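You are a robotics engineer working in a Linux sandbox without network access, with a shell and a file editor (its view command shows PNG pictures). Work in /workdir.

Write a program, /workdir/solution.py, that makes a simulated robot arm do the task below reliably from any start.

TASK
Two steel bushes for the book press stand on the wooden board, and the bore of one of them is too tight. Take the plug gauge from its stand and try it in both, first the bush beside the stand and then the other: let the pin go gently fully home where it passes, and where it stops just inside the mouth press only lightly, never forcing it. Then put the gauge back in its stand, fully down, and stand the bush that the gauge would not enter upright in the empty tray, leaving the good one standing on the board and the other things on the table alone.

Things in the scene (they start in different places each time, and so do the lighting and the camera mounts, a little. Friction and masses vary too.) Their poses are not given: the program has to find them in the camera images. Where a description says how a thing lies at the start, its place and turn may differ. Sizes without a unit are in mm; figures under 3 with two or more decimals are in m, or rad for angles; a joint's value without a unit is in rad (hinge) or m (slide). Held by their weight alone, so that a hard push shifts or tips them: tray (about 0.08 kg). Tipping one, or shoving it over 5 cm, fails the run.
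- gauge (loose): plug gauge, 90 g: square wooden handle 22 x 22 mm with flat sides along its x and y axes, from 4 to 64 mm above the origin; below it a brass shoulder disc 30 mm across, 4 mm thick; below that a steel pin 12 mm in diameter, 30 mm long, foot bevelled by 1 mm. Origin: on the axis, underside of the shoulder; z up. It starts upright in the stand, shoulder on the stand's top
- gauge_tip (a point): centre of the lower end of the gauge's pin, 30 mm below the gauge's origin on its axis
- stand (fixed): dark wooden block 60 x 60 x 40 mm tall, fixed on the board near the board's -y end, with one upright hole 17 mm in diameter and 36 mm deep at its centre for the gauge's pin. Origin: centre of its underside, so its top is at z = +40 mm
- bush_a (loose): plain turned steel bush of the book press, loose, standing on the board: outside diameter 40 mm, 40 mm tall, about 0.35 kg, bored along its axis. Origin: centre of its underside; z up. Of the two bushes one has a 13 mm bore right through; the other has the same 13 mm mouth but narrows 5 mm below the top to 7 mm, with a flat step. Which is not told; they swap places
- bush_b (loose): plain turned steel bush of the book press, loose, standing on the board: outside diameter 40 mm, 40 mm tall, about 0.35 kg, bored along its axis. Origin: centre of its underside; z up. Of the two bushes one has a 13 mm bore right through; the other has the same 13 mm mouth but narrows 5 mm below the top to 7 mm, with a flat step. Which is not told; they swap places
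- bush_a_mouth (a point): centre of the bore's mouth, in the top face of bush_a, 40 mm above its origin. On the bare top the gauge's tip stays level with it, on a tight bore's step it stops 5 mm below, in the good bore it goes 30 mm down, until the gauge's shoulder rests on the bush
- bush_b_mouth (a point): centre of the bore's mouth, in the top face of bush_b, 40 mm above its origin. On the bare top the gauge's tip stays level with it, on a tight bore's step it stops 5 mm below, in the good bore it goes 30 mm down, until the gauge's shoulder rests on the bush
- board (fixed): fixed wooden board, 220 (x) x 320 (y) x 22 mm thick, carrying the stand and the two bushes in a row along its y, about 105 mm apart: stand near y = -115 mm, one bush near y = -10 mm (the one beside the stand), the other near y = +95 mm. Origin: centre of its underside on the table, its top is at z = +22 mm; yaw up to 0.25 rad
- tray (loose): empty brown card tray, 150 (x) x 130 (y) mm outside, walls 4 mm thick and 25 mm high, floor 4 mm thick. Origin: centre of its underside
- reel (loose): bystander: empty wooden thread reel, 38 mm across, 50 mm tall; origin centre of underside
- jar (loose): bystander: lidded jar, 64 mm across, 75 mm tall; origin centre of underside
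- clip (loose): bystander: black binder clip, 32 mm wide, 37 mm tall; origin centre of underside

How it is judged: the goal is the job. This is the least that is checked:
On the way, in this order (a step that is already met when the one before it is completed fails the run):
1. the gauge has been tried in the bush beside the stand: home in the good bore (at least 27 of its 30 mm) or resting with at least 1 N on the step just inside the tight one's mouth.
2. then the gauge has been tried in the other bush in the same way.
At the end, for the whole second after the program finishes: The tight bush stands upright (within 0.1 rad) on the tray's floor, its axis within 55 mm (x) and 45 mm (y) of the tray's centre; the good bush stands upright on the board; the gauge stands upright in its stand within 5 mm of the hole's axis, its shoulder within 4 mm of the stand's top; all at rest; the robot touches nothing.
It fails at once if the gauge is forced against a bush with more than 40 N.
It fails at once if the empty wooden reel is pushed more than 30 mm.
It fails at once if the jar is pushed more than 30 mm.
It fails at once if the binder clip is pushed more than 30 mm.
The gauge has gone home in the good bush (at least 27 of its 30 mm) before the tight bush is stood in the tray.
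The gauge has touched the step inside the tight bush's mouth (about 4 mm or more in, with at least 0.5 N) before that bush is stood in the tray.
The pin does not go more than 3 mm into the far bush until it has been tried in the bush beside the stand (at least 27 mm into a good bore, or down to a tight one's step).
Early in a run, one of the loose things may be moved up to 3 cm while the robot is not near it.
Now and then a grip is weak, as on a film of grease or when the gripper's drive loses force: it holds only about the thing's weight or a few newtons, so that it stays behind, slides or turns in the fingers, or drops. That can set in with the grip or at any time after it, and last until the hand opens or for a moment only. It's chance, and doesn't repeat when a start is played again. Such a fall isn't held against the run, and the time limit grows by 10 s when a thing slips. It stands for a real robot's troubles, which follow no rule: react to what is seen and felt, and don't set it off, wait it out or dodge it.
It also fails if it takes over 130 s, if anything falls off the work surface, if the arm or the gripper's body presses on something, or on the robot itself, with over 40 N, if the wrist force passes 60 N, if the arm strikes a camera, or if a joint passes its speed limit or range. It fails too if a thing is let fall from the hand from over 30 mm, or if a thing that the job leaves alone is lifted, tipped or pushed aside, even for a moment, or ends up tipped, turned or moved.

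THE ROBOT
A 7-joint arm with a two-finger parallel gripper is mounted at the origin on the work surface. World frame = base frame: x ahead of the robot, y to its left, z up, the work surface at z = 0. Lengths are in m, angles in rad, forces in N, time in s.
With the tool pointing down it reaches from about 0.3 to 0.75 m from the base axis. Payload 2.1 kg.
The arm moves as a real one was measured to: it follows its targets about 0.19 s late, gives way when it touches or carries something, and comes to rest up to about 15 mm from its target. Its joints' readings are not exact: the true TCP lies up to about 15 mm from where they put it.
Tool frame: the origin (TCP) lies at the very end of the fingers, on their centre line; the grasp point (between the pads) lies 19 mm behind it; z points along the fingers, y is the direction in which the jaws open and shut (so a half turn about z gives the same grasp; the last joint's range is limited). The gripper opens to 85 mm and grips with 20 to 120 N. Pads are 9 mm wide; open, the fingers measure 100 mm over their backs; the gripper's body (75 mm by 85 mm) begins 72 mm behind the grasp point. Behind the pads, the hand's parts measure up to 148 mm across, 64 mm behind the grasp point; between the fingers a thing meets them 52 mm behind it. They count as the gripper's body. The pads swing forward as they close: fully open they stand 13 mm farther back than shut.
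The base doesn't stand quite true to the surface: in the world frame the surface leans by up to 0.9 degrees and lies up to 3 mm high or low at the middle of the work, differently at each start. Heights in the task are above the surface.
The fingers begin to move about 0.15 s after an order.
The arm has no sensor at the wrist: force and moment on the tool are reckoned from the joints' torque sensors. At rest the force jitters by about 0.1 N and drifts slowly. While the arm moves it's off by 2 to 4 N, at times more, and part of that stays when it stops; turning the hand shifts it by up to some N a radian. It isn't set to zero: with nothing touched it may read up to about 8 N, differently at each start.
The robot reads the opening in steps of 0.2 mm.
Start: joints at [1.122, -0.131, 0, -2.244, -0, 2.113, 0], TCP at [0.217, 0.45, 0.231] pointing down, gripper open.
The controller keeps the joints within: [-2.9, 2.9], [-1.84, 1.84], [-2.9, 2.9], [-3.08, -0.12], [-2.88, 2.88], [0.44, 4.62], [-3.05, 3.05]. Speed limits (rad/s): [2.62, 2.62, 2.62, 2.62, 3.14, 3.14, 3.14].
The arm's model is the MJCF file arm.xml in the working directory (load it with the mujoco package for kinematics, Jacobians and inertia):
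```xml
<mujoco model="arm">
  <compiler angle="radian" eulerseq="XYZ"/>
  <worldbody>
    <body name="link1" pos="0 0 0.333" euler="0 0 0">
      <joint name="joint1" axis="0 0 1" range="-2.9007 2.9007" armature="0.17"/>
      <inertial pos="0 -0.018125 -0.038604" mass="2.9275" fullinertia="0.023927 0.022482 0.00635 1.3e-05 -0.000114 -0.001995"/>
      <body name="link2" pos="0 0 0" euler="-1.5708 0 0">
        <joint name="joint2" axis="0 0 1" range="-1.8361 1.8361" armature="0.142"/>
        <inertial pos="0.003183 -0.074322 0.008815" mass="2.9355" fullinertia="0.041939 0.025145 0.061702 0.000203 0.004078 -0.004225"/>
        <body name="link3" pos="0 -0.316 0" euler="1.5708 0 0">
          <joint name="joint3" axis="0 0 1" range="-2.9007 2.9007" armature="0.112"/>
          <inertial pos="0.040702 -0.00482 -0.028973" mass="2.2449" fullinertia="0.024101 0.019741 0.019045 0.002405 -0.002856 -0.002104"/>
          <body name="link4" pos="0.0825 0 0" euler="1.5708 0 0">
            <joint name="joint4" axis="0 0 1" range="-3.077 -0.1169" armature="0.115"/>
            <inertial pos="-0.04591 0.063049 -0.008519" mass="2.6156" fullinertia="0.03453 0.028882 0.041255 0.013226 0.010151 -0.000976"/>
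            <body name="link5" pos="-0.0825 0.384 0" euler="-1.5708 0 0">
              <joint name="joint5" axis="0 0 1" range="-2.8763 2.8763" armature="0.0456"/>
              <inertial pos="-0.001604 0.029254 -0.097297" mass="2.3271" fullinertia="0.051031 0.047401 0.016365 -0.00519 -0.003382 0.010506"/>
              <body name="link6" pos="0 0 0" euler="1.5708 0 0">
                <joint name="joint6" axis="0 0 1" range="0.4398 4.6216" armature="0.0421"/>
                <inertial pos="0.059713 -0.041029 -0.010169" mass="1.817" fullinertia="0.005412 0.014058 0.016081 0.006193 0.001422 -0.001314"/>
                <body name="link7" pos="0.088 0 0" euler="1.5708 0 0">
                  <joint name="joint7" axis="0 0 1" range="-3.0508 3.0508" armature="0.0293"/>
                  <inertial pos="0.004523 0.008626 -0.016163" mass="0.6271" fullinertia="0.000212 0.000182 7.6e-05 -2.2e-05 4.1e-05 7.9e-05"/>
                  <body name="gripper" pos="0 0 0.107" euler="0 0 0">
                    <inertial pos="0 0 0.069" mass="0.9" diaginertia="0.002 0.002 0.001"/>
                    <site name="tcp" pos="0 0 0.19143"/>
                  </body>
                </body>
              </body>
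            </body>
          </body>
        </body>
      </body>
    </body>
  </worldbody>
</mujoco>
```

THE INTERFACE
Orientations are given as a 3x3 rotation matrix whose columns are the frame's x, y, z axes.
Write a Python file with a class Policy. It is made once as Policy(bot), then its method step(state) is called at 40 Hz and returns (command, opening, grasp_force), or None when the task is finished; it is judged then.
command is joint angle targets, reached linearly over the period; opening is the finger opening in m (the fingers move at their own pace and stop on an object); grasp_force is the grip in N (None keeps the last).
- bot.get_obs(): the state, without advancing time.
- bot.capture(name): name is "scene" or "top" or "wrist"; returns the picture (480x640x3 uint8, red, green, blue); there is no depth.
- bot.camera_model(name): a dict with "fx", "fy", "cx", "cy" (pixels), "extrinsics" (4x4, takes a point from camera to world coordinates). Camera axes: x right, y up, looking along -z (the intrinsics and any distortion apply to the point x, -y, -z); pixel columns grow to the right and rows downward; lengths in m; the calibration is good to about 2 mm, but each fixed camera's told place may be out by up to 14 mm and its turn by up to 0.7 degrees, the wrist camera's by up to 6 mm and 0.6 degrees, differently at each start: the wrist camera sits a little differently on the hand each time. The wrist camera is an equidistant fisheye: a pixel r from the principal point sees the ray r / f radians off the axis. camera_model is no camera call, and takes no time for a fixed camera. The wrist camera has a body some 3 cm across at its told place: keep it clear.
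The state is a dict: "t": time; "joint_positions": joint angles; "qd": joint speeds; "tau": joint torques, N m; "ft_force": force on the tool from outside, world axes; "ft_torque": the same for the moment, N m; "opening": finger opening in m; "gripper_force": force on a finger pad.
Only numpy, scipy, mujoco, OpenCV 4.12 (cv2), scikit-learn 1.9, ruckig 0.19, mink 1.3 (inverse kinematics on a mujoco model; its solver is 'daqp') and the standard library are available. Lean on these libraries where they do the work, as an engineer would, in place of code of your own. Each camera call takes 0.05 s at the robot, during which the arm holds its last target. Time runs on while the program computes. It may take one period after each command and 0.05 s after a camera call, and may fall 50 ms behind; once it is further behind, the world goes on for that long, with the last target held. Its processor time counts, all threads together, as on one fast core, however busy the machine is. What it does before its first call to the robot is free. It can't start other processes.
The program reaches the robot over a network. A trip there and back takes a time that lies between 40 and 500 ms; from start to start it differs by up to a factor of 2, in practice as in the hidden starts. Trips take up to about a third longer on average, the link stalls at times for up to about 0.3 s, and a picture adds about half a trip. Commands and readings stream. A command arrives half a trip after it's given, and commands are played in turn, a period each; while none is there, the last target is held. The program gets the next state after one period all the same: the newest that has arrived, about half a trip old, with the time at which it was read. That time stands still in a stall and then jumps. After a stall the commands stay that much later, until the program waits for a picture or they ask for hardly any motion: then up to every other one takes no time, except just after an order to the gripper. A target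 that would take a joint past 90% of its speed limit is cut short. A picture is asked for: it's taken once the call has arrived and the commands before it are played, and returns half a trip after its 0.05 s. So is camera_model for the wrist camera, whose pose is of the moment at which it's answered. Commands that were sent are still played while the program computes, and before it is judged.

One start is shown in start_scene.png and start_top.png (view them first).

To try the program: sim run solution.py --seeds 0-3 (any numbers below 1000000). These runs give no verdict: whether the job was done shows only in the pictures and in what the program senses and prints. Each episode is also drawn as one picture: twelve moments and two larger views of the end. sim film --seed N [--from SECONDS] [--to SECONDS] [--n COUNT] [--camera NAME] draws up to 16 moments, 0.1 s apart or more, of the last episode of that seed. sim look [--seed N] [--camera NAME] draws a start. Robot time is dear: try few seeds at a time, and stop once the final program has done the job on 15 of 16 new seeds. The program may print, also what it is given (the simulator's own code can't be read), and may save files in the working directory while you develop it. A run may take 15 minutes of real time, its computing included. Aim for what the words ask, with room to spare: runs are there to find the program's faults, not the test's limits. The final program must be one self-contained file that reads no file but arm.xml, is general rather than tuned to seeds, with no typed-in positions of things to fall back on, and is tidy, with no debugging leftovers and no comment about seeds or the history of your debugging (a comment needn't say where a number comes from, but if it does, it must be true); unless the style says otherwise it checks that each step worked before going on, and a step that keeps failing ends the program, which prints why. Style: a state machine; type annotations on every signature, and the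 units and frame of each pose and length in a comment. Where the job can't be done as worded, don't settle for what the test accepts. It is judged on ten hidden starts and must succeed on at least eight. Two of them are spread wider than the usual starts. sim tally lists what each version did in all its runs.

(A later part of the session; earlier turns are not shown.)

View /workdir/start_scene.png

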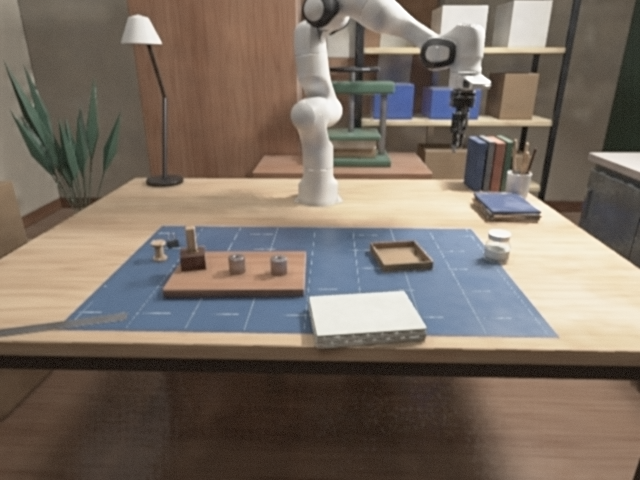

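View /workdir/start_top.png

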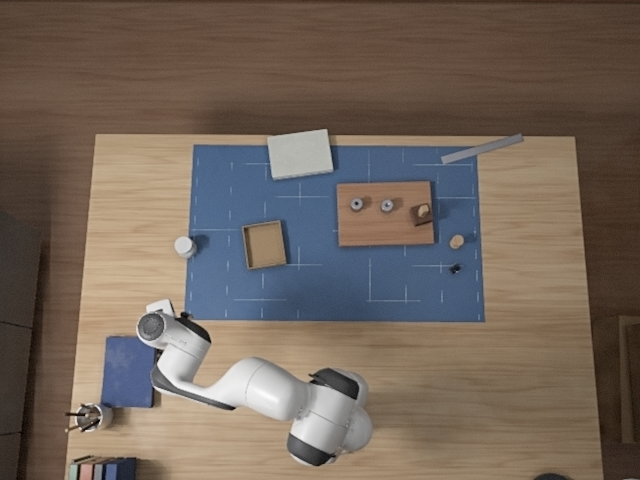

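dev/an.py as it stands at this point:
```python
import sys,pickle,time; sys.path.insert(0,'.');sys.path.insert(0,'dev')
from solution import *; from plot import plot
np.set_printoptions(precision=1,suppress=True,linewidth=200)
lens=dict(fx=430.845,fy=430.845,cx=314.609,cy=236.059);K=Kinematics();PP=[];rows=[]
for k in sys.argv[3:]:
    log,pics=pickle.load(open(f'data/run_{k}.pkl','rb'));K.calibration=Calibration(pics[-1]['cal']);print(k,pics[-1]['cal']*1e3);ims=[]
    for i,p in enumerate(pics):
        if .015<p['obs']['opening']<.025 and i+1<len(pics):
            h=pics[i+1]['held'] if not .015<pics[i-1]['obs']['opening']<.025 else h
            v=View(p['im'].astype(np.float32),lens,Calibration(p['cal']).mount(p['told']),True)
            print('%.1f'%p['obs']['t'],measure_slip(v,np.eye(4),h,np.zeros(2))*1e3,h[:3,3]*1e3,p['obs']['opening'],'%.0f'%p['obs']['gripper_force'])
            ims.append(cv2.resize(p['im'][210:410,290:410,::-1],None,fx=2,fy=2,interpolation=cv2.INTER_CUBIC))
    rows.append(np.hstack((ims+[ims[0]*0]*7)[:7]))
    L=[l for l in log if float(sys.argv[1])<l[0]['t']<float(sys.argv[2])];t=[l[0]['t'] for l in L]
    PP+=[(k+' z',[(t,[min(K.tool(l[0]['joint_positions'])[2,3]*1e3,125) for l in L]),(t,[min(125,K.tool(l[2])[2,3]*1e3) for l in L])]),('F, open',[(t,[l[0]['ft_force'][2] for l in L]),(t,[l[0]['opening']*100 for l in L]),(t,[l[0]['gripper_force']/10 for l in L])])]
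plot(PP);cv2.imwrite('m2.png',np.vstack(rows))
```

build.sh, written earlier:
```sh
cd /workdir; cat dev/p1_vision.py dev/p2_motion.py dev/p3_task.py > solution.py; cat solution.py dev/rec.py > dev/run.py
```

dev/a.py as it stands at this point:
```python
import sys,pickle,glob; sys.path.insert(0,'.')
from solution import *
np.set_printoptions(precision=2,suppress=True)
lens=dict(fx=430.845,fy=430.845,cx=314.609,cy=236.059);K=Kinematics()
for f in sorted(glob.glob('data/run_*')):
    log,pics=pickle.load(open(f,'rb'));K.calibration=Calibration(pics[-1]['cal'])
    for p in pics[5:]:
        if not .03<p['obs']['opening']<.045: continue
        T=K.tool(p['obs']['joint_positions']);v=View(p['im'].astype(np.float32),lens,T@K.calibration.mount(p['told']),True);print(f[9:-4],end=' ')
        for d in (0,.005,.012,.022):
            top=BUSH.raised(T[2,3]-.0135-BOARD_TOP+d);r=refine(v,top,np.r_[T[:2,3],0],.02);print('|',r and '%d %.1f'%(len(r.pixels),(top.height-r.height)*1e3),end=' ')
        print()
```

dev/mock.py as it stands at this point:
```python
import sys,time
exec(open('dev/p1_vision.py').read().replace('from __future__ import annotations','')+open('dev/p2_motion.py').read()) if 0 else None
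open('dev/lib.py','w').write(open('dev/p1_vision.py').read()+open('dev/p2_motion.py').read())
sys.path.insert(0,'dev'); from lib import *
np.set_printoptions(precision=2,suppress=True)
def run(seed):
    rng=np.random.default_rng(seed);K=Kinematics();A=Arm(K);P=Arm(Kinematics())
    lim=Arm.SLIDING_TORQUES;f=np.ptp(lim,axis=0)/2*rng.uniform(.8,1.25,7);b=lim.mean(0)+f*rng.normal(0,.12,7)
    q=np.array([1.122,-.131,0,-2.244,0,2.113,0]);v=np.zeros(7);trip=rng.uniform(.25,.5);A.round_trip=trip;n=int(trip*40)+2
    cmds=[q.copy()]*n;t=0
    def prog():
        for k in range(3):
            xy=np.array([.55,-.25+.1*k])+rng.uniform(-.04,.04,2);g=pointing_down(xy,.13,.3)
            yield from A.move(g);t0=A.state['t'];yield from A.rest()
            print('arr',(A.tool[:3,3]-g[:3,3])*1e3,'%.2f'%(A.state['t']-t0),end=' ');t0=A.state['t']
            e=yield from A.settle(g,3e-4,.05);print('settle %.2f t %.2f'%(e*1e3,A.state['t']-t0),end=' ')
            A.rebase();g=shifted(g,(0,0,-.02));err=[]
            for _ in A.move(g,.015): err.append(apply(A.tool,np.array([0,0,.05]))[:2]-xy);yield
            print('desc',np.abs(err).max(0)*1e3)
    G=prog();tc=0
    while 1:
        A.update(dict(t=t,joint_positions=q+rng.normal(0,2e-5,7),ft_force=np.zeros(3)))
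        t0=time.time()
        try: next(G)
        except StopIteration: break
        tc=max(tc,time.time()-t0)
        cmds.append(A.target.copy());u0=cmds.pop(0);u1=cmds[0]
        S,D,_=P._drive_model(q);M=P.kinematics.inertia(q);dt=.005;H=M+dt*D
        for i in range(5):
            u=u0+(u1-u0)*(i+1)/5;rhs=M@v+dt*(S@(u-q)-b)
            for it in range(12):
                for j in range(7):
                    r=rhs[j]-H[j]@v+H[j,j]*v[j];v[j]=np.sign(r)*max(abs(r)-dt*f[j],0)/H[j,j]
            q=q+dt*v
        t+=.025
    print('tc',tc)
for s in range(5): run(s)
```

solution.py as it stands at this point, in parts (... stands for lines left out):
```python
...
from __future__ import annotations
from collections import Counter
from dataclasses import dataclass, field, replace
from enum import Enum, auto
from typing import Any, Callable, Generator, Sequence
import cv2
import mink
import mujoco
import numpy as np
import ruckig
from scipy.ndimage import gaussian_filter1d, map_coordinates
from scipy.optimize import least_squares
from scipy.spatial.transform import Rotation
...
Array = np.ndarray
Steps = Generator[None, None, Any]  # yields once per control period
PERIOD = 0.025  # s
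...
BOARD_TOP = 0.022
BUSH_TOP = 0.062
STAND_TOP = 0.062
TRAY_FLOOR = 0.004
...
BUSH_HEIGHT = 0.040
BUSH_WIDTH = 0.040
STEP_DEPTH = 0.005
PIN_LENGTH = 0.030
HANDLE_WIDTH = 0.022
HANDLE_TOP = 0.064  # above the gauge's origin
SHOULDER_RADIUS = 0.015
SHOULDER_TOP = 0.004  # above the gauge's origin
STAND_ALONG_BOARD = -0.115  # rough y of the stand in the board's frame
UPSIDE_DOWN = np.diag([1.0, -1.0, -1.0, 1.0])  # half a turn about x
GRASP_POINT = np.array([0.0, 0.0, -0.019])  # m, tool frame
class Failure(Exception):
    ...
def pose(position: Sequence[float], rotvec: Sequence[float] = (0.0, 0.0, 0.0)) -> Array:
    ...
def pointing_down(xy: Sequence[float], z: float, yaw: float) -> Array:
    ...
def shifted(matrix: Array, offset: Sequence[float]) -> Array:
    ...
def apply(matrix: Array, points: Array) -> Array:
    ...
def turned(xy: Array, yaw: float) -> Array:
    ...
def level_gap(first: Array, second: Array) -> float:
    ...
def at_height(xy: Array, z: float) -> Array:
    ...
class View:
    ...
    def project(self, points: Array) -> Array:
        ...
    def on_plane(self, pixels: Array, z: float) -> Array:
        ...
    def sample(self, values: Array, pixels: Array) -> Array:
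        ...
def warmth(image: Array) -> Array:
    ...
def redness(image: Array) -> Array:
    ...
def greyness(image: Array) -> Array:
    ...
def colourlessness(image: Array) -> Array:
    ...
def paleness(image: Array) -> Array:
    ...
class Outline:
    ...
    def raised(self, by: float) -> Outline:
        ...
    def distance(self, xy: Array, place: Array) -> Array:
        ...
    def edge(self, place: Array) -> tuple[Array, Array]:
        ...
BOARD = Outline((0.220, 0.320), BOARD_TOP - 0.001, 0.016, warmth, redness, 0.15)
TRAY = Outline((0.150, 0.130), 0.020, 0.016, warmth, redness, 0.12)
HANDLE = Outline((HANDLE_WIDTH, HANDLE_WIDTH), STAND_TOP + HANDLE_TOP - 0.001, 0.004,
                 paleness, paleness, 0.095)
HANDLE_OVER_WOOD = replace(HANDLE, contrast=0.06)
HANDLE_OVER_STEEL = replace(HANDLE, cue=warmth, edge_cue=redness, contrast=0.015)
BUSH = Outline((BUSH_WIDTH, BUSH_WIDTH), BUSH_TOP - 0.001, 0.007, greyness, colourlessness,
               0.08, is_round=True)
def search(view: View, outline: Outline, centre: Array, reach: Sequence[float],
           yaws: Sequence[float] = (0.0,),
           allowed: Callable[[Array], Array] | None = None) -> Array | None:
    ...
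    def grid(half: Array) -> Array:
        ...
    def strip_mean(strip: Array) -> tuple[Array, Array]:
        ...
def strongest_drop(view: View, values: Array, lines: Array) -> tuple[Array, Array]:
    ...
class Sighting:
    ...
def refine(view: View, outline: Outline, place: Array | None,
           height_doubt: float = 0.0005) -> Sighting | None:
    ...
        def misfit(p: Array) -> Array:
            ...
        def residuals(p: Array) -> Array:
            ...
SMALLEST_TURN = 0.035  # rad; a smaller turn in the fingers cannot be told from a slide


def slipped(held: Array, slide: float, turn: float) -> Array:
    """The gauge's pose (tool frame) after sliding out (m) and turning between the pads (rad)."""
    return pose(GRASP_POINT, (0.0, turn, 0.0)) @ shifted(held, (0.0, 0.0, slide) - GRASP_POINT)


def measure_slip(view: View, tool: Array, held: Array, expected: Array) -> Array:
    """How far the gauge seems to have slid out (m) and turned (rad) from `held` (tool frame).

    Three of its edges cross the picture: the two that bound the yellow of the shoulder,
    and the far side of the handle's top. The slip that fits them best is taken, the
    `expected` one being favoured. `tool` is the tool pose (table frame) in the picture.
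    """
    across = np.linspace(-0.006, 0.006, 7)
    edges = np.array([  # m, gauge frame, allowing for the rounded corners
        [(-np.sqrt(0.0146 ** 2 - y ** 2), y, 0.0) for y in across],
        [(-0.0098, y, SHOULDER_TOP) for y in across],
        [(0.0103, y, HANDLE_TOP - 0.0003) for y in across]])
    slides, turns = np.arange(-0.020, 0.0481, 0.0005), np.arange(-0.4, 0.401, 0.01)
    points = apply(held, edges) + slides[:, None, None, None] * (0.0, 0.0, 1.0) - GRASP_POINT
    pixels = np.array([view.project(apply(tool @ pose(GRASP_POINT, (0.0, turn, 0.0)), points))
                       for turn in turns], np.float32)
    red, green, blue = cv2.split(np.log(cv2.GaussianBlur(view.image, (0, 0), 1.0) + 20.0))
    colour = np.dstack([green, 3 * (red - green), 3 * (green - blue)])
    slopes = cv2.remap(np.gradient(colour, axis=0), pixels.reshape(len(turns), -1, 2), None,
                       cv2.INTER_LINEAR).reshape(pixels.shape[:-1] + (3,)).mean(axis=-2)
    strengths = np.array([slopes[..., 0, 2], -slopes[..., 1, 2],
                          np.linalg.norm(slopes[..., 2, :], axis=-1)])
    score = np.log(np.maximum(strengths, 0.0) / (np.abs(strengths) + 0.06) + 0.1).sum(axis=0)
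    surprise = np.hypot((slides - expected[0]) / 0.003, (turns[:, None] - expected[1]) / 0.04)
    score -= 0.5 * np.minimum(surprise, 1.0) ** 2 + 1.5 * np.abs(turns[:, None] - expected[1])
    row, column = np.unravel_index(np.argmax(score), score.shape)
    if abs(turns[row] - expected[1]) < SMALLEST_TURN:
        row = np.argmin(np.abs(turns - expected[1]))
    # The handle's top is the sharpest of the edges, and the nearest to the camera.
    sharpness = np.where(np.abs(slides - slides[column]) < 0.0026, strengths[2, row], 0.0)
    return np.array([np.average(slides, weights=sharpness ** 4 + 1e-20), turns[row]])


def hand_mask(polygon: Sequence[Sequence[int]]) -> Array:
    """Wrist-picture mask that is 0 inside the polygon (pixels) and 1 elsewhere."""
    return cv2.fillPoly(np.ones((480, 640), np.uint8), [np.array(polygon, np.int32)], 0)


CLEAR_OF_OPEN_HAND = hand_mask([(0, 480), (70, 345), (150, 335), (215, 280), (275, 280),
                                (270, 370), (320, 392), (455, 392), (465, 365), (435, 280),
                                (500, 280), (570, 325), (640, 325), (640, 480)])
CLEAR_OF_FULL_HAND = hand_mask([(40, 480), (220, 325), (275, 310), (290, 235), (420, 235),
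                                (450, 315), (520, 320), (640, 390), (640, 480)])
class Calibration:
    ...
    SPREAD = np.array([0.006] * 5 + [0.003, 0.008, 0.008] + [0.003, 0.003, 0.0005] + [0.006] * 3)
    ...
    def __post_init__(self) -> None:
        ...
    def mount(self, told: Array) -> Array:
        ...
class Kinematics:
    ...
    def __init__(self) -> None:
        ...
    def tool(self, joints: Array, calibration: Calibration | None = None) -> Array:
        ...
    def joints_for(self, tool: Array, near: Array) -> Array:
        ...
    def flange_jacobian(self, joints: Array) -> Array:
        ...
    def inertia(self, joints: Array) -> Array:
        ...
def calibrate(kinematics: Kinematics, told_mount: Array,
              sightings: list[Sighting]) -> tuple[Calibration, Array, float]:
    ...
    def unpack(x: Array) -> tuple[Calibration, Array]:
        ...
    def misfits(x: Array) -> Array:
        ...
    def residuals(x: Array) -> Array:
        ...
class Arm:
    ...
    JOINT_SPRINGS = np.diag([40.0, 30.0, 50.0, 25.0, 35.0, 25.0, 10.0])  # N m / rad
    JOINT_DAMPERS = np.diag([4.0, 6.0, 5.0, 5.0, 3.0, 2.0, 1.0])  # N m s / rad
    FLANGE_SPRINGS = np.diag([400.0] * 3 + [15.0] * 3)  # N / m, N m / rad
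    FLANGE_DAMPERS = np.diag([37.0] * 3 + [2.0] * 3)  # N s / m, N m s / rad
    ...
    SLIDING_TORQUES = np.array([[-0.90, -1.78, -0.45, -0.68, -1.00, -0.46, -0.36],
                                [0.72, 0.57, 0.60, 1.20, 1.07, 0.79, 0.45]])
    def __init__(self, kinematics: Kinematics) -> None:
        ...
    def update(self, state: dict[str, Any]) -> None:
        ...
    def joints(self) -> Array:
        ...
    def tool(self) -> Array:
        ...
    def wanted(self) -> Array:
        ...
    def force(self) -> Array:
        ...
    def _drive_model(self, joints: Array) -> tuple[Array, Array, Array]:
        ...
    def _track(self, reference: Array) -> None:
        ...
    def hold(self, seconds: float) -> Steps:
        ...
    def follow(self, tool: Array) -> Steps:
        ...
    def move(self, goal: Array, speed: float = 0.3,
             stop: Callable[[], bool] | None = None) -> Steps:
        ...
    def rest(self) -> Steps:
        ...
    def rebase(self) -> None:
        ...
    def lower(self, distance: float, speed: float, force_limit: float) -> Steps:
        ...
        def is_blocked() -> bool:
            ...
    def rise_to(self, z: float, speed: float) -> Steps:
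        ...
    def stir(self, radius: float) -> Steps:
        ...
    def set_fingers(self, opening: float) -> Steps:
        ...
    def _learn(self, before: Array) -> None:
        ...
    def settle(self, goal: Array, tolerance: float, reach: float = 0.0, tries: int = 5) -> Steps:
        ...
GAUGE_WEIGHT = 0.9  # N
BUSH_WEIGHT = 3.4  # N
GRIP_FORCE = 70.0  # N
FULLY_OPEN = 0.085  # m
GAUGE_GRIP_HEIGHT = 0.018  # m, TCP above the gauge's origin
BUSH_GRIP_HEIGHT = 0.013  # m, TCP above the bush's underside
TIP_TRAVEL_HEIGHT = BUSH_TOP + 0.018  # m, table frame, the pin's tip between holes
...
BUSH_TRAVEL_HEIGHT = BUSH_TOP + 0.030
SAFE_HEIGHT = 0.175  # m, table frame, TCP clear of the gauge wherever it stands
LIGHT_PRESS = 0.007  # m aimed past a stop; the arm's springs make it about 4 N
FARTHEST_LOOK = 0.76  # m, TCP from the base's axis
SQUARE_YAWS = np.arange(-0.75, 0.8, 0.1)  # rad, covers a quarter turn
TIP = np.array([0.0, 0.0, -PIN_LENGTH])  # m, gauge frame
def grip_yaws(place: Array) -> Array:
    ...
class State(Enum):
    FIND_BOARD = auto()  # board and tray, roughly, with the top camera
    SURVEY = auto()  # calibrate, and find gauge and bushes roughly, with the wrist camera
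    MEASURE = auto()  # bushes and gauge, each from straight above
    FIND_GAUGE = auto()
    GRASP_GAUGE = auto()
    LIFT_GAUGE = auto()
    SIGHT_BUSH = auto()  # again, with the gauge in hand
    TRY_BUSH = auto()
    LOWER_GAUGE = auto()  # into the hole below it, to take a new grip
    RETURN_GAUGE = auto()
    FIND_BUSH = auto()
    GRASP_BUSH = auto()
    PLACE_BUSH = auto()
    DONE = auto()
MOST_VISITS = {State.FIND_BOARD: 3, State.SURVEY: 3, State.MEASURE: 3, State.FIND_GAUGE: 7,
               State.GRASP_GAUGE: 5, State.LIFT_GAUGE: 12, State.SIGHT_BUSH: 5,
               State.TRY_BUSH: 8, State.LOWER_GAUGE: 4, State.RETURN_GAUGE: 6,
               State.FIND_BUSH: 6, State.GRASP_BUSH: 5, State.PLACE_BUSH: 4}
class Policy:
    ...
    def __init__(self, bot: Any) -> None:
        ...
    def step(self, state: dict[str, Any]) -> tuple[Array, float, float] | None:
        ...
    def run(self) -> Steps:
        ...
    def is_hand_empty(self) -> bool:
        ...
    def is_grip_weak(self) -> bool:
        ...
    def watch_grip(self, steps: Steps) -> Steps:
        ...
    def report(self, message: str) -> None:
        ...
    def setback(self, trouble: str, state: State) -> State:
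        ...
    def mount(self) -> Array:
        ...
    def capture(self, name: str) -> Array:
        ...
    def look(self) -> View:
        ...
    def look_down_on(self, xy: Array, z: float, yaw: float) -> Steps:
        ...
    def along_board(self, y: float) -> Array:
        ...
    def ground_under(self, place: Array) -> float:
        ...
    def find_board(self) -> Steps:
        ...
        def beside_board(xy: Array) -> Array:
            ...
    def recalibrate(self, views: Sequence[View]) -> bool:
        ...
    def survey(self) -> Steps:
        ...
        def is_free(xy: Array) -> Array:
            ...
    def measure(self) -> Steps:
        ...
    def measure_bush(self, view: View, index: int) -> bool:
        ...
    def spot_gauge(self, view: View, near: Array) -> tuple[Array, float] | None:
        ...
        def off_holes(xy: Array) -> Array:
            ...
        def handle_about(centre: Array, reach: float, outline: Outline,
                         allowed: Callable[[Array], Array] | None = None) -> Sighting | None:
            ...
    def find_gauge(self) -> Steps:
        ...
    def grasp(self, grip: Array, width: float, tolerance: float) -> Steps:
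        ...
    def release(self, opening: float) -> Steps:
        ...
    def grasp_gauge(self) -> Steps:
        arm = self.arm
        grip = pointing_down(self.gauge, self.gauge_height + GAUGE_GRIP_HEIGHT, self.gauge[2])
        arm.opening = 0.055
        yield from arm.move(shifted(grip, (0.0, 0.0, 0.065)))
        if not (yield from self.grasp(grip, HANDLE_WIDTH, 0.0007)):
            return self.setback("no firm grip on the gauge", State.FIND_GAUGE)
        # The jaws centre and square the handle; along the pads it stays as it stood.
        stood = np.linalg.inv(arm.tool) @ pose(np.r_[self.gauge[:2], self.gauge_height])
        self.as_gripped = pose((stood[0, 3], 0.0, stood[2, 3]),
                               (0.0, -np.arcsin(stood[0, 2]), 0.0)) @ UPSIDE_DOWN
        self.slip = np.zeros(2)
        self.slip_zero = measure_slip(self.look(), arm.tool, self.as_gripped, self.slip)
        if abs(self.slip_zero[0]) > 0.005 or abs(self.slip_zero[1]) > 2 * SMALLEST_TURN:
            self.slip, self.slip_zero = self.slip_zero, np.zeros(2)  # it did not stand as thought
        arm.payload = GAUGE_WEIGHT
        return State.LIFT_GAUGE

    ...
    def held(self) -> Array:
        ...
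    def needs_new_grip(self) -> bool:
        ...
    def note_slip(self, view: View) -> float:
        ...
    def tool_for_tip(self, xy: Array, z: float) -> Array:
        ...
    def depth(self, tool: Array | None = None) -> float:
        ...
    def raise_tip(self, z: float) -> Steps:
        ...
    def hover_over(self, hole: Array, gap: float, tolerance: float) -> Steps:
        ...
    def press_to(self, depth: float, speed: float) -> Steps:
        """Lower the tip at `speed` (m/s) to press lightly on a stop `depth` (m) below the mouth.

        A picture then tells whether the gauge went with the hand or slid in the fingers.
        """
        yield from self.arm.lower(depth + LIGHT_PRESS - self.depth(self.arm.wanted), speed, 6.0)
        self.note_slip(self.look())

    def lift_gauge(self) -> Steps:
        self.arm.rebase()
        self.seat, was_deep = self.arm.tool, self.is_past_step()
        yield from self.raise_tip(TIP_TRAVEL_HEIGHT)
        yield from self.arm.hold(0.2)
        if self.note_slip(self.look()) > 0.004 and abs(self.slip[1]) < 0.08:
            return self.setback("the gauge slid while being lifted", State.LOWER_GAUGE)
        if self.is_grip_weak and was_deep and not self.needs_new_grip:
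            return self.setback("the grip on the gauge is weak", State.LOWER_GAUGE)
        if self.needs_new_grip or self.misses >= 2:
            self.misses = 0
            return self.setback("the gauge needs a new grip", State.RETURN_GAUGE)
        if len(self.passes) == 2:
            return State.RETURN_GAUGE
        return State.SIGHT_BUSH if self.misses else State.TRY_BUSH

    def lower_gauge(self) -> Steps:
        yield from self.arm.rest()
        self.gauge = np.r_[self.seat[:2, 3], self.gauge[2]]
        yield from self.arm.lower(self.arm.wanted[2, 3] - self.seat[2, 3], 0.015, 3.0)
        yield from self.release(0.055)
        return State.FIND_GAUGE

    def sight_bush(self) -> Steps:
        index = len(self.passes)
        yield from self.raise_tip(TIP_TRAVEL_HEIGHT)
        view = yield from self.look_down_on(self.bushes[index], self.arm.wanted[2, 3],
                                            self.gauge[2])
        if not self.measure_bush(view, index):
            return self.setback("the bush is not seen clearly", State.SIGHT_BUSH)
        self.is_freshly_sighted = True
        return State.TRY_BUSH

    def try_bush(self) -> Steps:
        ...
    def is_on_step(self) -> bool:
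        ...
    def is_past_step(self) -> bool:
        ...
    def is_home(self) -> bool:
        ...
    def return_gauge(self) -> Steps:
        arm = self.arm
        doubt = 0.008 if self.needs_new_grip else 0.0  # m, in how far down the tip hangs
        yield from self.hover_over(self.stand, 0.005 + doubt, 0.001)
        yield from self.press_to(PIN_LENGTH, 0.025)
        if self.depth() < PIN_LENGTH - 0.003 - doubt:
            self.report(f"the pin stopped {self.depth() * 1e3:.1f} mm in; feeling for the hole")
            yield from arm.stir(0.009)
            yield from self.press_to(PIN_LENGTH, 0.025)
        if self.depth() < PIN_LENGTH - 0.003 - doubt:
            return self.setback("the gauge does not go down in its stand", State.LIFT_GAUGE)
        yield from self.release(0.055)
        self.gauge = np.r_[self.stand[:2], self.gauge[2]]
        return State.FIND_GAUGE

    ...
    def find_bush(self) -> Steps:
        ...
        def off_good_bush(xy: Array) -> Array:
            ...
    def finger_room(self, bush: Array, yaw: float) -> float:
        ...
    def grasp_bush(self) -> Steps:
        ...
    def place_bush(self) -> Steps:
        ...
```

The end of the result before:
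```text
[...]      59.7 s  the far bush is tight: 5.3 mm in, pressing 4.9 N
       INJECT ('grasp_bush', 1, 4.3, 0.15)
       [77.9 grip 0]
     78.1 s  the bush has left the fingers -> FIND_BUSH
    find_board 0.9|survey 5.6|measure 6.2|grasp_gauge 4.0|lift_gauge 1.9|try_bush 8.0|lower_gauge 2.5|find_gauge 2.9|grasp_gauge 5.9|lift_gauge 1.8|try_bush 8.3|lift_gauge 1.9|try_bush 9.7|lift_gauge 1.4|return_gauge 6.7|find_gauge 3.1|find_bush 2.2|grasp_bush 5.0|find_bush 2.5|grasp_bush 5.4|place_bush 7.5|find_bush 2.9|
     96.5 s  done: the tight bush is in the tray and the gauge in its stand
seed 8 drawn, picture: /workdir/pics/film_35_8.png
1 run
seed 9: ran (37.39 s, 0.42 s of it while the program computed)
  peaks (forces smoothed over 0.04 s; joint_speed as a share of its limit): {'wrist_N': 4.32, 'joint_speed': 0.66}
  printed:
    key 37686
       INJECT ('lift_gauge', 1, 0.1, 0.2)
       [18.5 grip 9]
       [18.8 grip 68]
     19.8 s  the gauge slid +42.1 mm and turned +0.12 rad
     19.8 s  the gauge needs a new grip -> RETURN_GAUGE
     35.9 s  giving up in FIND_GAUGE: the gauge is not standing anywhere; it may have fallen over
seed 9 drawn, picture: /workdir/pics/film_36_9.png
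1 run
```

```bash
cd /workdir; python - <<'E'
import pickle,cv2,numpy as np
log,pics=pickle.load(open('data/run_37686.pkl','rb'));print([round(p['obs']['t'],1) for p in pics])
cv2.imwrite('m3.png',np.hstack([cv2.resize(pics[i]['im'][60:420,220:460,::-1],None,fx=1.8,fy=1.8) for i in (6,7,8,9)]))
E
python dev/an.py 17 33 37686
```

View /workdir/m3.png

```text
[0.7, 4.3, 6.7, 9.1, 11.0, 12.9, 17.9, 19.8, 28.1, 32.0, 34.0, 35.9]
37686 [11.2  3.7 -4.5 13.7  3.1  3.9 -4.1  6.6 -2.1  1.7  0.1 -6.1  7.6 -0.2]
17.9 [-0.8  0. ] [-0.5  0.  18.2] 0.020412000000000003 68
19.8 [ 41.4 120. ] [-0.5  0.  18.2] 0.019656 68
28.1 [ 41.6 120. ] [-0.5  0.  18.2] 0.019656 69
```

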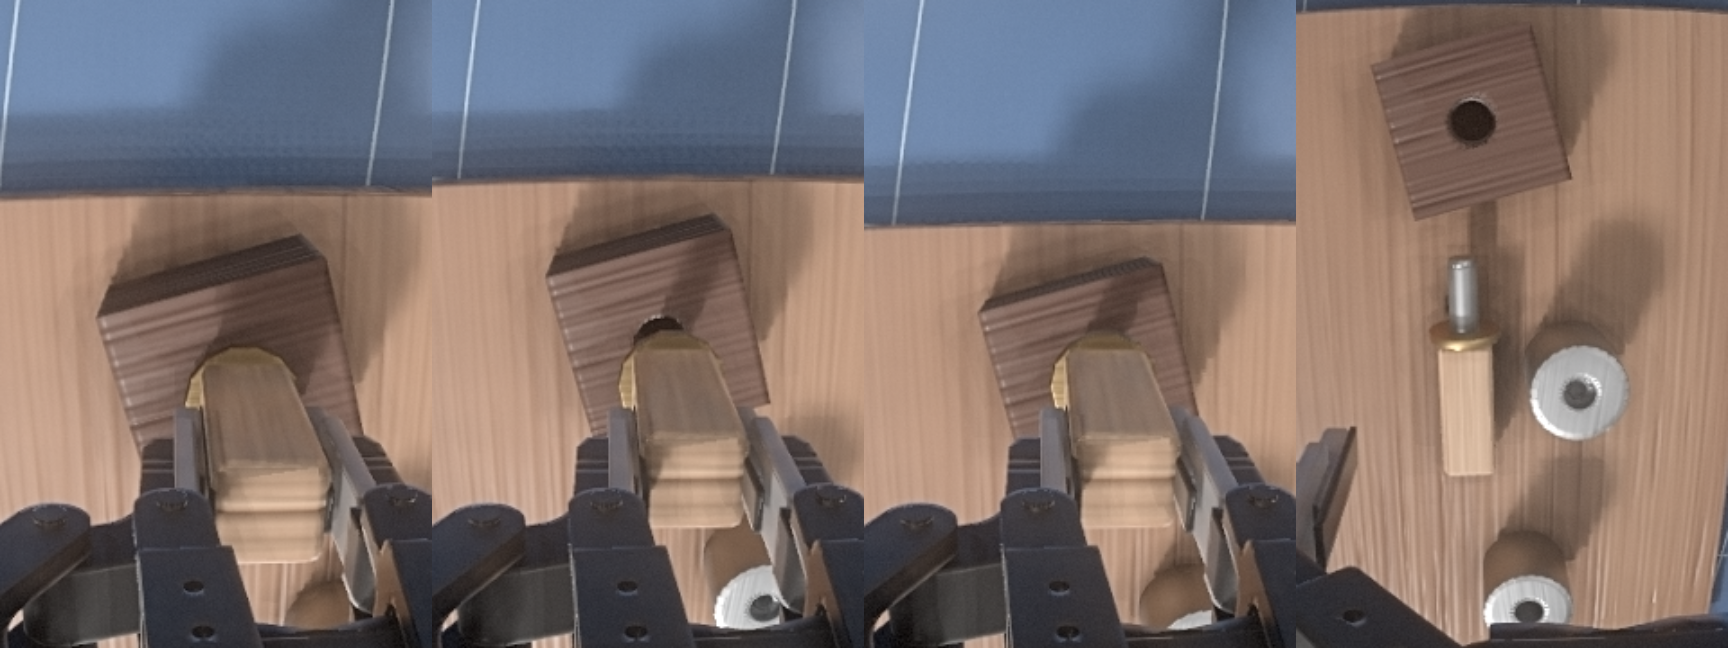

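```bash
cd /workdir; cat > dev/a.py <<'E'
import sys,pickle,glob; sys.path.insert(0,'.')
from solution import *
np.set_printoptions(precision=2,suppress=True)
lens=dict(fx=430.845,fy=430.845,cx=314.609,cy=236.059)
src=open('solution.py').read();src=src[src.index('def measure_slip'):src.index('def hand_mask')]
old1="""    strengths = np.array([slopes[..., 0, 2], -slopes[..., 1, 2],
                          np.linalg.norm(slopes[..., 2, :], axis=-1)])
"""
def var(w,pen):
    s=src.replace(old1,"""    strengths = np.array([slopes[..., 0, 2], -slopes[..., 1, 2],
                          np.linalg.norm(slopes[..., 2, :], axis=-1),np.linalg.norm(slopes[..., 2, 1:], axis=-1)*%g])
"""%w).replace("1.5 * np.abs(turns","%g * np.abs(turns"%pen);g=dict(globals());exec(s,g);return g['measure_slip']
VAR=[var(0,1.5),var(0,5),var(1,1.5),var(1,4),var(2,4)];bad=np.zeros(len(VAR));n=0
for f in sorted(glob.glob('data/run_*')):
    log,pics=pickle.load(open(f,'rb'));key=f[9:-4]
    for i,p in enumerate(pics[4:],4):
        if not .015<p['obs']['opening']<.025 or i+1>=len(pics): continue
        v=View(p['im'].astype(np.float32),lens,Calibration(p['cal']).mount(p['told']),True)
        H=pose((-.0004,0,.0185))@UPSIDE_DOWN;truth=np.zeros(2)
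        if key in('54406','13986'): h=p['held'];truth=np.array([h[2,3]-.0185,-np.arcsin(h[0,2])]);truth[0]=np.linalg.norm(h[:3,3]-GRASP_POINT)-.0375
        if key=='37686' and i>6: truth[0]=.023
        if key=='96877' and i==8: truth[0]=.036
        r=[m(v,np.eye(4),H,np.array([-.03,0])) for m in VAR];b=[abs(x[0]-truth[0])>.005 or abs(x[1]-truth[1])>(.034 if truth[1]==0 else .07) for x in r];bad+=b;n+=1
        if any(b): print(key,i,truth*1e3,*[(x*1e3).round() for x in r])
print(n,bad)
E
python dev/a.py
```

```text
13016 5 [0. 0.] [ -5. -70.] [0. 0.] [ -5. -70.] [ -5. -70.] [ -5. -70.]
13986 5 [ 0.19 -1.01] [-0.  0.] [-0.  0.] [ -10. -140.] [ -11. -130.] [ -11. -130.]
13986 7 [ 3.92 -1.6 ] [3. 0.] [3. 0.] [  -9. -140.] [  -9. -130.] [  -9. -130.]
13986 9 [29.46 -1.85] [28.  0.] [28.  0.] [   1. -210.] [28.  0.] [28.  0.]
13986 10 [-7.73 -1.16] [-12.  40.] [-12.  40.] [-20. -90.] [-20. -90.] [-12.  40.]
13986 11 [-7.73 -1.16] [-16. -50.] [-17. -40.] [-16. -50.] [-16. -50.] [-16. -50.]
13986 12 [  5.87 -79.42] [4. 0.] [4. 0.] [  1. -40.] [  1. -40.] [  1. -40.]
13986 13 [  5.87 -79.42] [ -2. -60.] [4. 0.] [ -2. -60.] [ -2. -60.] [ -2. -60.]
13986 14 [  0.3  147.68] [ -8. 180.] [ -8. 180.] [ -9. 190.] [ -8. 180.] [ -8. 180.]
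13986 15 [  0.3  147.68] [ -8. 180.] [ -7. 170.] [ -8. 180.] [ -7. 170.] [ -7. 170.]
13986 16 [  14.93 -248.23] [  18. -140.] [45.  0.] [   4. -310.] [   4. -310.] [   4. -300.]
13986 17 [  14.93 -248.23] [  11. -210.] [45.  0.] [  11. -210.] [  11. -210.] [  11. -200.]
13986 18 [  14.93 -248.23] [  11. -200.] [45.  0.] [  11. -210.] [  11. -210.] [  11. -200.]
20645 4 [0. 0.] [-0.  0.] [-0.  0.] [ -11. -170.] [-0.  0.] [-0.  0.]
20645 7 [0. 0.] [ -5. -70.] [-0.  0.] [ -5. -70.] [ -5. -60.] [ -5. -60.]
20645 8 [0. 0.] [-1.  0.] [-1.  0.] [ -10. -170.] [-1.  0.] [-1.  0.]
20645 11 [0. 0.] [ -1. -40.] [ -1. -40.] [ -1. -40.] [ -1. -40.] [ -1. -40.]
20645 12 [0. 0.] [ -1. -40.] [ -1. -40.] [  -6. -110.] [  -6. -110.] [  -6. -110.]
20645 13 [0. 0.] [ -1. -40.] [-2.  0.] [-2.  0.] [-2.  0.] [-2.  0.]
26032 5 [0. 0.] [ -8. -90.] [-1.  0.] [ -8. -90.] [ -8. -90.] [ -8. -90.]
26032 9 [0. 0.] [-1.  0.] [-1.  0.] [ -10. -110.] [ -10. -110.] [-1.  0.]
31095 4 [0. 0.] [ -7. -70.] [-1.  0.] [ -7. -80.] [ -7. -70.] [ -7. -70.]
31095 8 [0. 0.] [-2.  0.] [-2.  0.] [ -12. -240.] [-2.  0.] [-2.  0.]
31095 12 [0. 0.] [-2.  0.] [-2.  0.] [ -12. -230.] [-2.  0.] [-2.  0.]
31776 6 [0. 0.] [-1.  0.] [-1.  0.] [ -15. -190.] [-1.  0.] [-1.  0.]
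31776 8 [0. 0.] [-1.  0.] [-1.  0.] [ -14. -260.] [-1.  0.] [-1.  0.]
31776 9 [0. 0.] [-1.  0.] [-1.  0.] [ -14. -260.] [-1.  0.] [-1.  0.]
31776 11 [0. 0.] [-1.  0.] [-1.  0.] [ -14. -260.] [-1.  0.] [-1.  0.]
37686 6 [0. 0.] [-1.  0.] [-1.  0.] [ 20. 120.] [ 20. 120.] [ 20. 120.]
37686 7 [23.  0.] [ 41. 120.] [12.  0.] [ 41. 120.] [12.  0.] [12.  0.]
37686 8 [23.  0.] [ 41. 120.] [12.  0.] [ 41. 120.] [ 41. 120.] [ 41. 120.]
40946 8 [0. 0.] [1. 0.] [1. 0.] [ -3. -50.] [ -3. -50.] [ -3. -40.]
40946 20 [0. 0.] [-1.  0.] [-1.  0.] [ -4. -40.] [ -4. -40.] [ -4. -40.]
54406 12 [  5.53 -78.1 ] [  4. -60.] [  4. -50.] [  -6. -180.] [  -5. -170.] [  -5. -170.]
54406 15 [  0.27 147.75] [  2. 130.] [-14.   0.] [  3. 140.] [-14.   0.] [-14.   0.]
5941 4 [0. 0.] [  -8. -100.] [-0.  0.] [  -8. -100.] [  -8. -100.] [  -8. -100.]
5941 11 [0. 0.] [ -5. -50.] [-0.  0.] [ -5. -60.] [ -5. -50.] [ -5. -50.]
60288 4 [0. 0.] [-1.  0.] [-1.  0.] [ -13. -180.] [-1.  0.] [-1.  0.]
60288 7 [0. 0.] [-1.  0.] [-1.  0.] [  -9. -100.] [ -9. -90.] [-1.  0.]
60288 12 [0. 0.] [-1.  0.] [-1.  0.] [ -10. -130.] [-1.  0.] [-1.  0.]
60288 13 [0. 0.] [-1.  0.] [-1.  0.] [ -12. -200.] [-1.  0.] [-1.  0.]
69380 5 [0. 0.] [1. 0.] [1. 0.] [ -7. -90.] [ -7. -90.] [ -7. -80.]
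69380 7 [0. 0.] [0. 0.] [0. 0.] [ -5. -50.] [ -5. -40.] [ -5. -40.]
69380 8 [0. 0.] [0. 0.] [0. 0.] [ -10. -130.] [ -10. -130.] [0. 0.]
69380 13 [0. 0.] [0. 0.] [0. 0.] [ -13. -250.] [0. 0.] [0. 0.]
73360 4 [0. 0.] [1. 0.] [1. 0.] [ -10. -150.] [1. 0.] [1. 0.]
73360 5 [0. 0.] [ -10. -150.] [1. 0.] [ -10. -130.] [ -10. -130.] [ -10. -130.]
73360 7 [0. 0.] [-1.  0.] [-1.  0.] [  -9. -170.] [-1.  0.] [-1.  0.]
73360 8 [0. 0.] [-1.  0.] [-1.  0.] [ -5. -60.] [ -5. -60.] [ -5. -60.]
73360 10 [0. 0.] [-1.  0.] [-1.  0.] [ -10. -140.] [-1.  0.] [-1.  0.]
73360 11 [0. 0.] [-0.  0.] [-0.  0.] [  -9. -170.] [-0.  0.] [-0.  0.]
73360 12 [0. 0.] [-0.  0.] [-0.  0.] [ -6. -90.] [ -6. -80.] [ -6. -80.]
73360 13 [0. 0.] [-0.  0.] [-0.  0.] [ -10. -140.] [ -10. -140.] [ -10. -140.]
90840 5 [0. 0.] [-1.  0.] [-1.  0.] [ -3. -50.] [-1.  0.] [-1.  0.]
96287 5 [0. 0.] [  -8. -130.] [0. 0.] [  -8. -130.] [  -8. -130.] [0. 0.]
96287 8 [0. 0.] [0. 0.] [0. 0.] [ -10. -160.] [0. 0.] [0. 0.]
96287 10 [0. 0.] [0. 0.] [0. 0.] [  -9. -130.] [0. 0.] [0. 0.]
96877 6 [0. 0.] [-2.  0.] [-2.  0.] [ -15. -180.] [-2.  0.] [-2.  0.]
96877 7 [0. 0.] [-2.  0.] [-2.  0.] [ -14. -200.] [-2.  0.] [-2.  0.]
96877 19 [0. 0.] [-2.  0.] [-2.  0.] [ -14. -190.] [-2.  0.] [-2.  0.]
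200 [19. 13. 56. 34. 29.]
```

```bash
cd /workdir; python - <<'E'
s=open('dev/a.py').read()
s=s.replace('"%g * np.abs(turns"%pen)','"%g * np.abs(turns"%pen[0]).replace("%g * np.abs(turns[:, None] - expected[1])"%pen[0],"np.minimum(%g * np.abs(turns[:, None] - expected[1]),%g)"%pen)').replace("[var(0,1.5),var(0,5),var(1,1.5),var(1,4),var(2,4)]","[var(0,(5,9)),var(0,(5,.7)),var(0,(6,.5)),var(0,(6,.6))]").replace("=.023","=.013")
open('dev/a.py','w').write(s)
E
python dev/a.py
```

```text
13986 11 [-7.73 -1.16] [-17. -40.] [-17. -40.] [-10.   0.] [-10.   0.]
13986 12 [  5.87 -79.42] [4. 0.] [4. 0.] [4. 0.] [4. 0.]
13986 13 [  5.87 -79.42] [4. 0.] [4. 0.] [4. 0.] [4. 0.]
13986 14 [  0.3  147.68] [ -8. 180.] [ -9. 190.] [ -9. 190.] [ -9. 190.]
13986 15 [  0.3  147.68] [ -7. 170.] [ -8. 180.] [ -8. 180.] [ -8. 180.]
13986 16 [  14.93 -248.23] [45.  0.] [   4. -310.] [   4. -310.] [   4. -310.]
13986 17 [  14.93 -248.23] [45.  0.] [45.  0.] [  11. -210.] [  11. -210.]
13986 18 [  14.93 -248.23] [45.  0.] [45.  0.] [  11. -210.] [  11. -210.]
20645 11 [0. 0.] [ -1. -40.] [ -1. -40.] [ -1. -40.] [ -1. -40.]
20645 12 [0. 0.] [ -1. -40.] [ -1. -40.] [ -1. -40.] [ -1. -40.]
54406 15 [  0.27 147.75] [-14.   0.] [-14.   0.] [-14.   0.] [-14.   0.]
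200 [11. 11.  8.  8.]
```

```bash
cd /workdir; python - <<'E'
def rep(s,a,b):
    assert a in s,a
    return s.replace(a,b)
s=open('dev/p1_vision.py').read()
s=rep(s,'''    surprise = np.hypot((slides - expected[0]) / 0.003, (turns[:, None] - expected[1]) / 0.04)
    score -= 0.5 * np.minimum(surprise, 1.0) ** 2 + 1.5 * np.abs(turns[:, None] - expected[1])
''','''    new_turn = np.abs(turns[:, None] - expected[1])
    surprise = np.hypot((slides - expected[0]) / 0.003, new_turn / 0.04)
    score -= 0.5 * np.minimum(surprise, 1.0) ** 2 + np.minimum(6.0 * new_turn, 0.6)
''')
open('dev/p1_vision.py','w').write(s)
s=open('dev/p3_task.py').read()
a=s.index("    def lift_gauge");b=s.index("    def sight_bush")
s=s[:a]+'''    def lift_gauge(self) -> Steps:
        self.arm.rebase()
        self.seat, was_on_step, was_deep = self.arm.tool, self.is_on_step(), self.is_past_step()
        yield from self.raise_tip(TIP_TRAVEL_HEIGHT)
        yield from self.arm.hold(0.2)
        slide = self.note_slip(self.look())
        if (was_on_step or was_deep) and (slide > 0.004 or self.needs_new_grip):
            return self.setback("the gauge has moved in the fingers", State.LOWER_GAUGE)
        if was_deep and self.is_grip_weak:
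            return self.setback("the grip on the gauge is weak", State.LOWER_GAUGE)
        if self.needs_new_grip or self.misses >= 2:
            self.misses = 0
            return self.setback("the gauge needs a new grip", State.RETURN_GAUGE)
        if len(self.passes) == 2:
            return State.RETURN_GAUGE
        return State.SIGHT_BUSH if self.misses else State.TRY_BUSH

    def lower_gauge(self) -> Steps:
        yield from self.arm.lower(self.arm.wanted[2, 3] - self.seat[2, 3], 0.015, 3.0)
        self.note_slip(self.look())
        if not (self.is_on_step() or self.is_past_step()):
            return self.setback("the pin did not go back in", State.RETURN_GAUGE)
        self.gauge = np.r_[self.seat[:2, 3], self.gauge[2]]
        yield from self.release(0.055)
        return State.FIND_GAUGE

'''+s[b:]
s=rep(s,'''        if self.depth() < PIN_LENGTH - 0.003 - doubt:
            return self.setback("the gauge does not go down in its stand", State.LIFT_GAUGE)
''','''        if self.depth() > PIN_LENGTH + 0.005:  # nothing felt yet: it hangs higher than thought
            is_seated = (yield from arm.lower(0.025, 0.015, 3.0)) > 0.002
        else:
            is_seated = self.depth() > PIN_LENGTH - 0.003 - doubt
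        if not is_seated:
            return self.setback("the gauge is not seated in its stand", State.LIFT_GAUGE)
''')
open('dev/p3_task.py','w').write(s)
E
sh dev/build.sh; awk 'length>100{print FILENAME": "FNR}' solution.py; python -m pyflakes solution.py 2>&1 | head
mk(){ (cat dev/run.py; echo "FAULTS=$2"; cat dev/inj.py) > dev/f_$1.py; }
mk b "[('lift_gauge',1,0.1,.2),('place_bush',1,0.1,.5)]"
sim run dev/f_b.py --seeds 9; sim run dev/run.py --seeds 20-25 | grep -v drawn
```

```text
seed 9: ran (101.12 s, 0.53 s of it while the program computed)
  peaks (forces smoothed over 0.04 s; joint_speed as a share of its limit): {'wrist_N': 6.62, 'joint_speed': 0.66}
  printed:
    key 37686
       INJECT ('lift_gauge', 1, 0.1, 0.2)
       [18.5 grip 41]
       [18.8 grip 64]
     19.8 s  the gauge slid +13.0 mm and turned +0.00 rad
     19.8 s  the gauge has moved in the fingers -> LOWER_GAUGE
     43.5 s  the near bush is tight: 5.5 mm in, pressing 4.1 N
     54.0 s  the far bush is good: 30.6 mm in, pressing 4.4 N
       INJECT ('place_bush', 1, 0.1, 0.5)
       [73.7 grip 36]
     74.3 s  the bush has left the fingers -> FIND_BUSH
    find_board 0.9|survey 5.9|measure 6.2|grasp_gauge 5.0|lift_gauge 1.9|lower_gauge 5.3|find_gauge 3.0|grasp_gauge 5.8|lift_gauge 1.9|try_bush 7.6|lift_gauge 1.5|try_bush 9.0|lift_gauge 1.8|return_gauge 6.7|find_gauge 3.2|find_bush 2.0|grasp_bush 5.5|place_bush 1.2|find_bush 7.4|grasp_bush 6.5|place_bush 8.6|find_bush 2.8|
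     99.5 s  done: the tight bush is in the tray and the gauge in its stand
seed 9 drawn, picture: /workdir/pics/film_37_9.png
1 run
seed 20: ran (78.7 s, 0.46 s of it while the program computed)
  peaks (forces smoothed over 0.04 s; joint_speed as a share of its limit): {'wrist_N': 6.98, 'joint_speed': 0.65}
  printed:
    key 3198
       [20.9 grip 36]
       [21.4 grip 72]
     22.7 s  the gauge slid +3.5 mm and turned +0.00 rad
     32.6 s  the near bush is tight: 5.4 mm in, pressing 3.7 N
     44.4 s  the far bush is good: 30.2 mm in, pressing 4.5 N
    find_board 1.1|survey 6.5|measure 6.6|grasp_gauge 6.4|lift_gauge 2.0|try_bush 9.9|lift_gauge 1.5|try_bush 10.3|lift_gauge 2.0|return_gauge 7.0|find_gauge 3.2|find_bush 2.2|grasp_bush 5.9|place_bush 9.4|find_bush 3.0|
     77.1 s  done: the tight bush is in the tray and the gauge in its stand
seed 21: ran (79.55 s, 0.43 s of it while the program computed)
  peaks (forces smoothed over 0.04 s; joint_speed as a share of its limit): {'wrist_N': 5.58, 'joint_speed': 0.66}
  printed:
    key 68164
     28.2 s  the near bush is tight: 5.7 mm in, pressing 4.6 N
     44.2 s  the far bush is good: 30.3 mm in, pressing 4.6 N
    find_board 1.1|survey 6.1|measure 6.8|grasp_gauge 4.7|lift_gauge 2.1|try_bush 7.3|lift_gauge 1.6|try_bush 14.4|lift_gauge 2.1|return_gauge 8.3|find_gauge 3.3|find_bush 2.1|grasp_bush 5.9|place_bush 9.0|find_bush 3.0|
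     78.0 s  done: the tight bush is in the tray and the gauge in its stand
seed 22: ran (76.12 s, 0.43 s of it while the program computed)
  peaks (forces smoothed over 0.04 s; joint_speed as a share of its limit): {'wrist_N': 6.76, 'joint_speed': 0.66}
  printed:
    key 87706
     32.1 s  the near bush is good: 30.5 mm in, pressing 4.3 N
     43.1 s  the far bush is tight: 5.7 mm in, pressing 5.4 N
    find_board 1.0|survey 6.2|measure 6.5|grasp_gauge 5.4|lift_gauge 2.2|try_bush 10.8|lift_gauge 2.1|try_bush 8.9|lift_gauge 1.7|return_gauge 7.2|find_gauge 3.3|find_bush 2.3|grasp_bush 6.0|place_bush 8.1|find_bush 2.9|
     74.5 s  done: the tight bush is in the tray and the gauge in its stand
seed 23: ran (72.17 s, 0.42 s of it while the program computed)
  peaks (forces smoothed over 0.04 s; joint_speed as a share of its limit): {'wrist_N': 7.29, 'joint_speed': 0.66}
  printed:
    key 71211
       [17.8 grip 7]
       [17.9 grip 68]
     26.7 s  the near bush is tight: 5.1 mm in, pressing 6.8 N
     38.7 s  the far bush is good: 30.1 mm in, pressing 6.2 N
       [64.3 grip 46]
    find_board 0.9|survey 5.9|measure 6.6|grasp_gauge 4.3|lift_gauge 1.9|try_bush 7.0|lift_gauge 1.6|try_bush 10.4|lift_gauge 2.1|return_gauge 7.0|find_gauge 3.2|find_bush 2.1|grasp_bush 5.7|place_bush 9.0|find_bush 2.9|
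     70.6 s  done: the tight bush is in the tray and the gauge in its stand
seed 24: ran (77.9 s, 0.4 s of it while the program computed)
  peaks (forces smoothed over 0.04 s; joint_speed as a share of its limit): {'wrist_N': 7.67, 'joint_speed': 0.66}
  printed:
    key 52061
     29.0 s  the near bush is tight: 5.3 mm in, pressing 4.3 N
     42.3 s  the far bush is good: 30.5 mm in, pressing 3.6 N
    find_board 1.2|survey 6.3|measure 6.9|grasp_gauge 5.0|lift_gauge 2.2|try_bush 7.4|lift_gauge 1.7|try_bush 11.6|lift_gauge 2.1|return_gauge 8.5|find_gauge 3.4|find_bush 2.1|grasp_bush 5.9|place_bush 8.9|find_bush 3.0|
     76.3 s  done: the tight bush is in the tray and the gauge in its stand
seed 25: ran (80.03 s, 0.42 s of it while the program computed)
  peaks (forces smoothed over 0.04 s; joint_speed as a share of its limit): {'wrist_N': 8.2, 'joint_speed': 0.66}
  printed:
    key 64288
     36.4 s  the near bush is good: 30.4 mm in, pressing 5.5 N
     45.2 s  the far bush is tight: 5.5 mm in, pressing 4.4 N
    find_board 1.2|survey 6.5|measure 7.0|grasp_gauge 7.8|lift_gauge 2.2|try_bush 11.7|lift_gauge 2.4|try_bush 6.4|lift_gauge 1.9|return_gauge 7.5|find_gauge 3.4|find_bush 2.6|grasp_bush 6.3|place_bush 8.7|find_bush 3.1|
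     78.4 s  done: the tight bush is in the tray and the gauge in its stand
6 run
```

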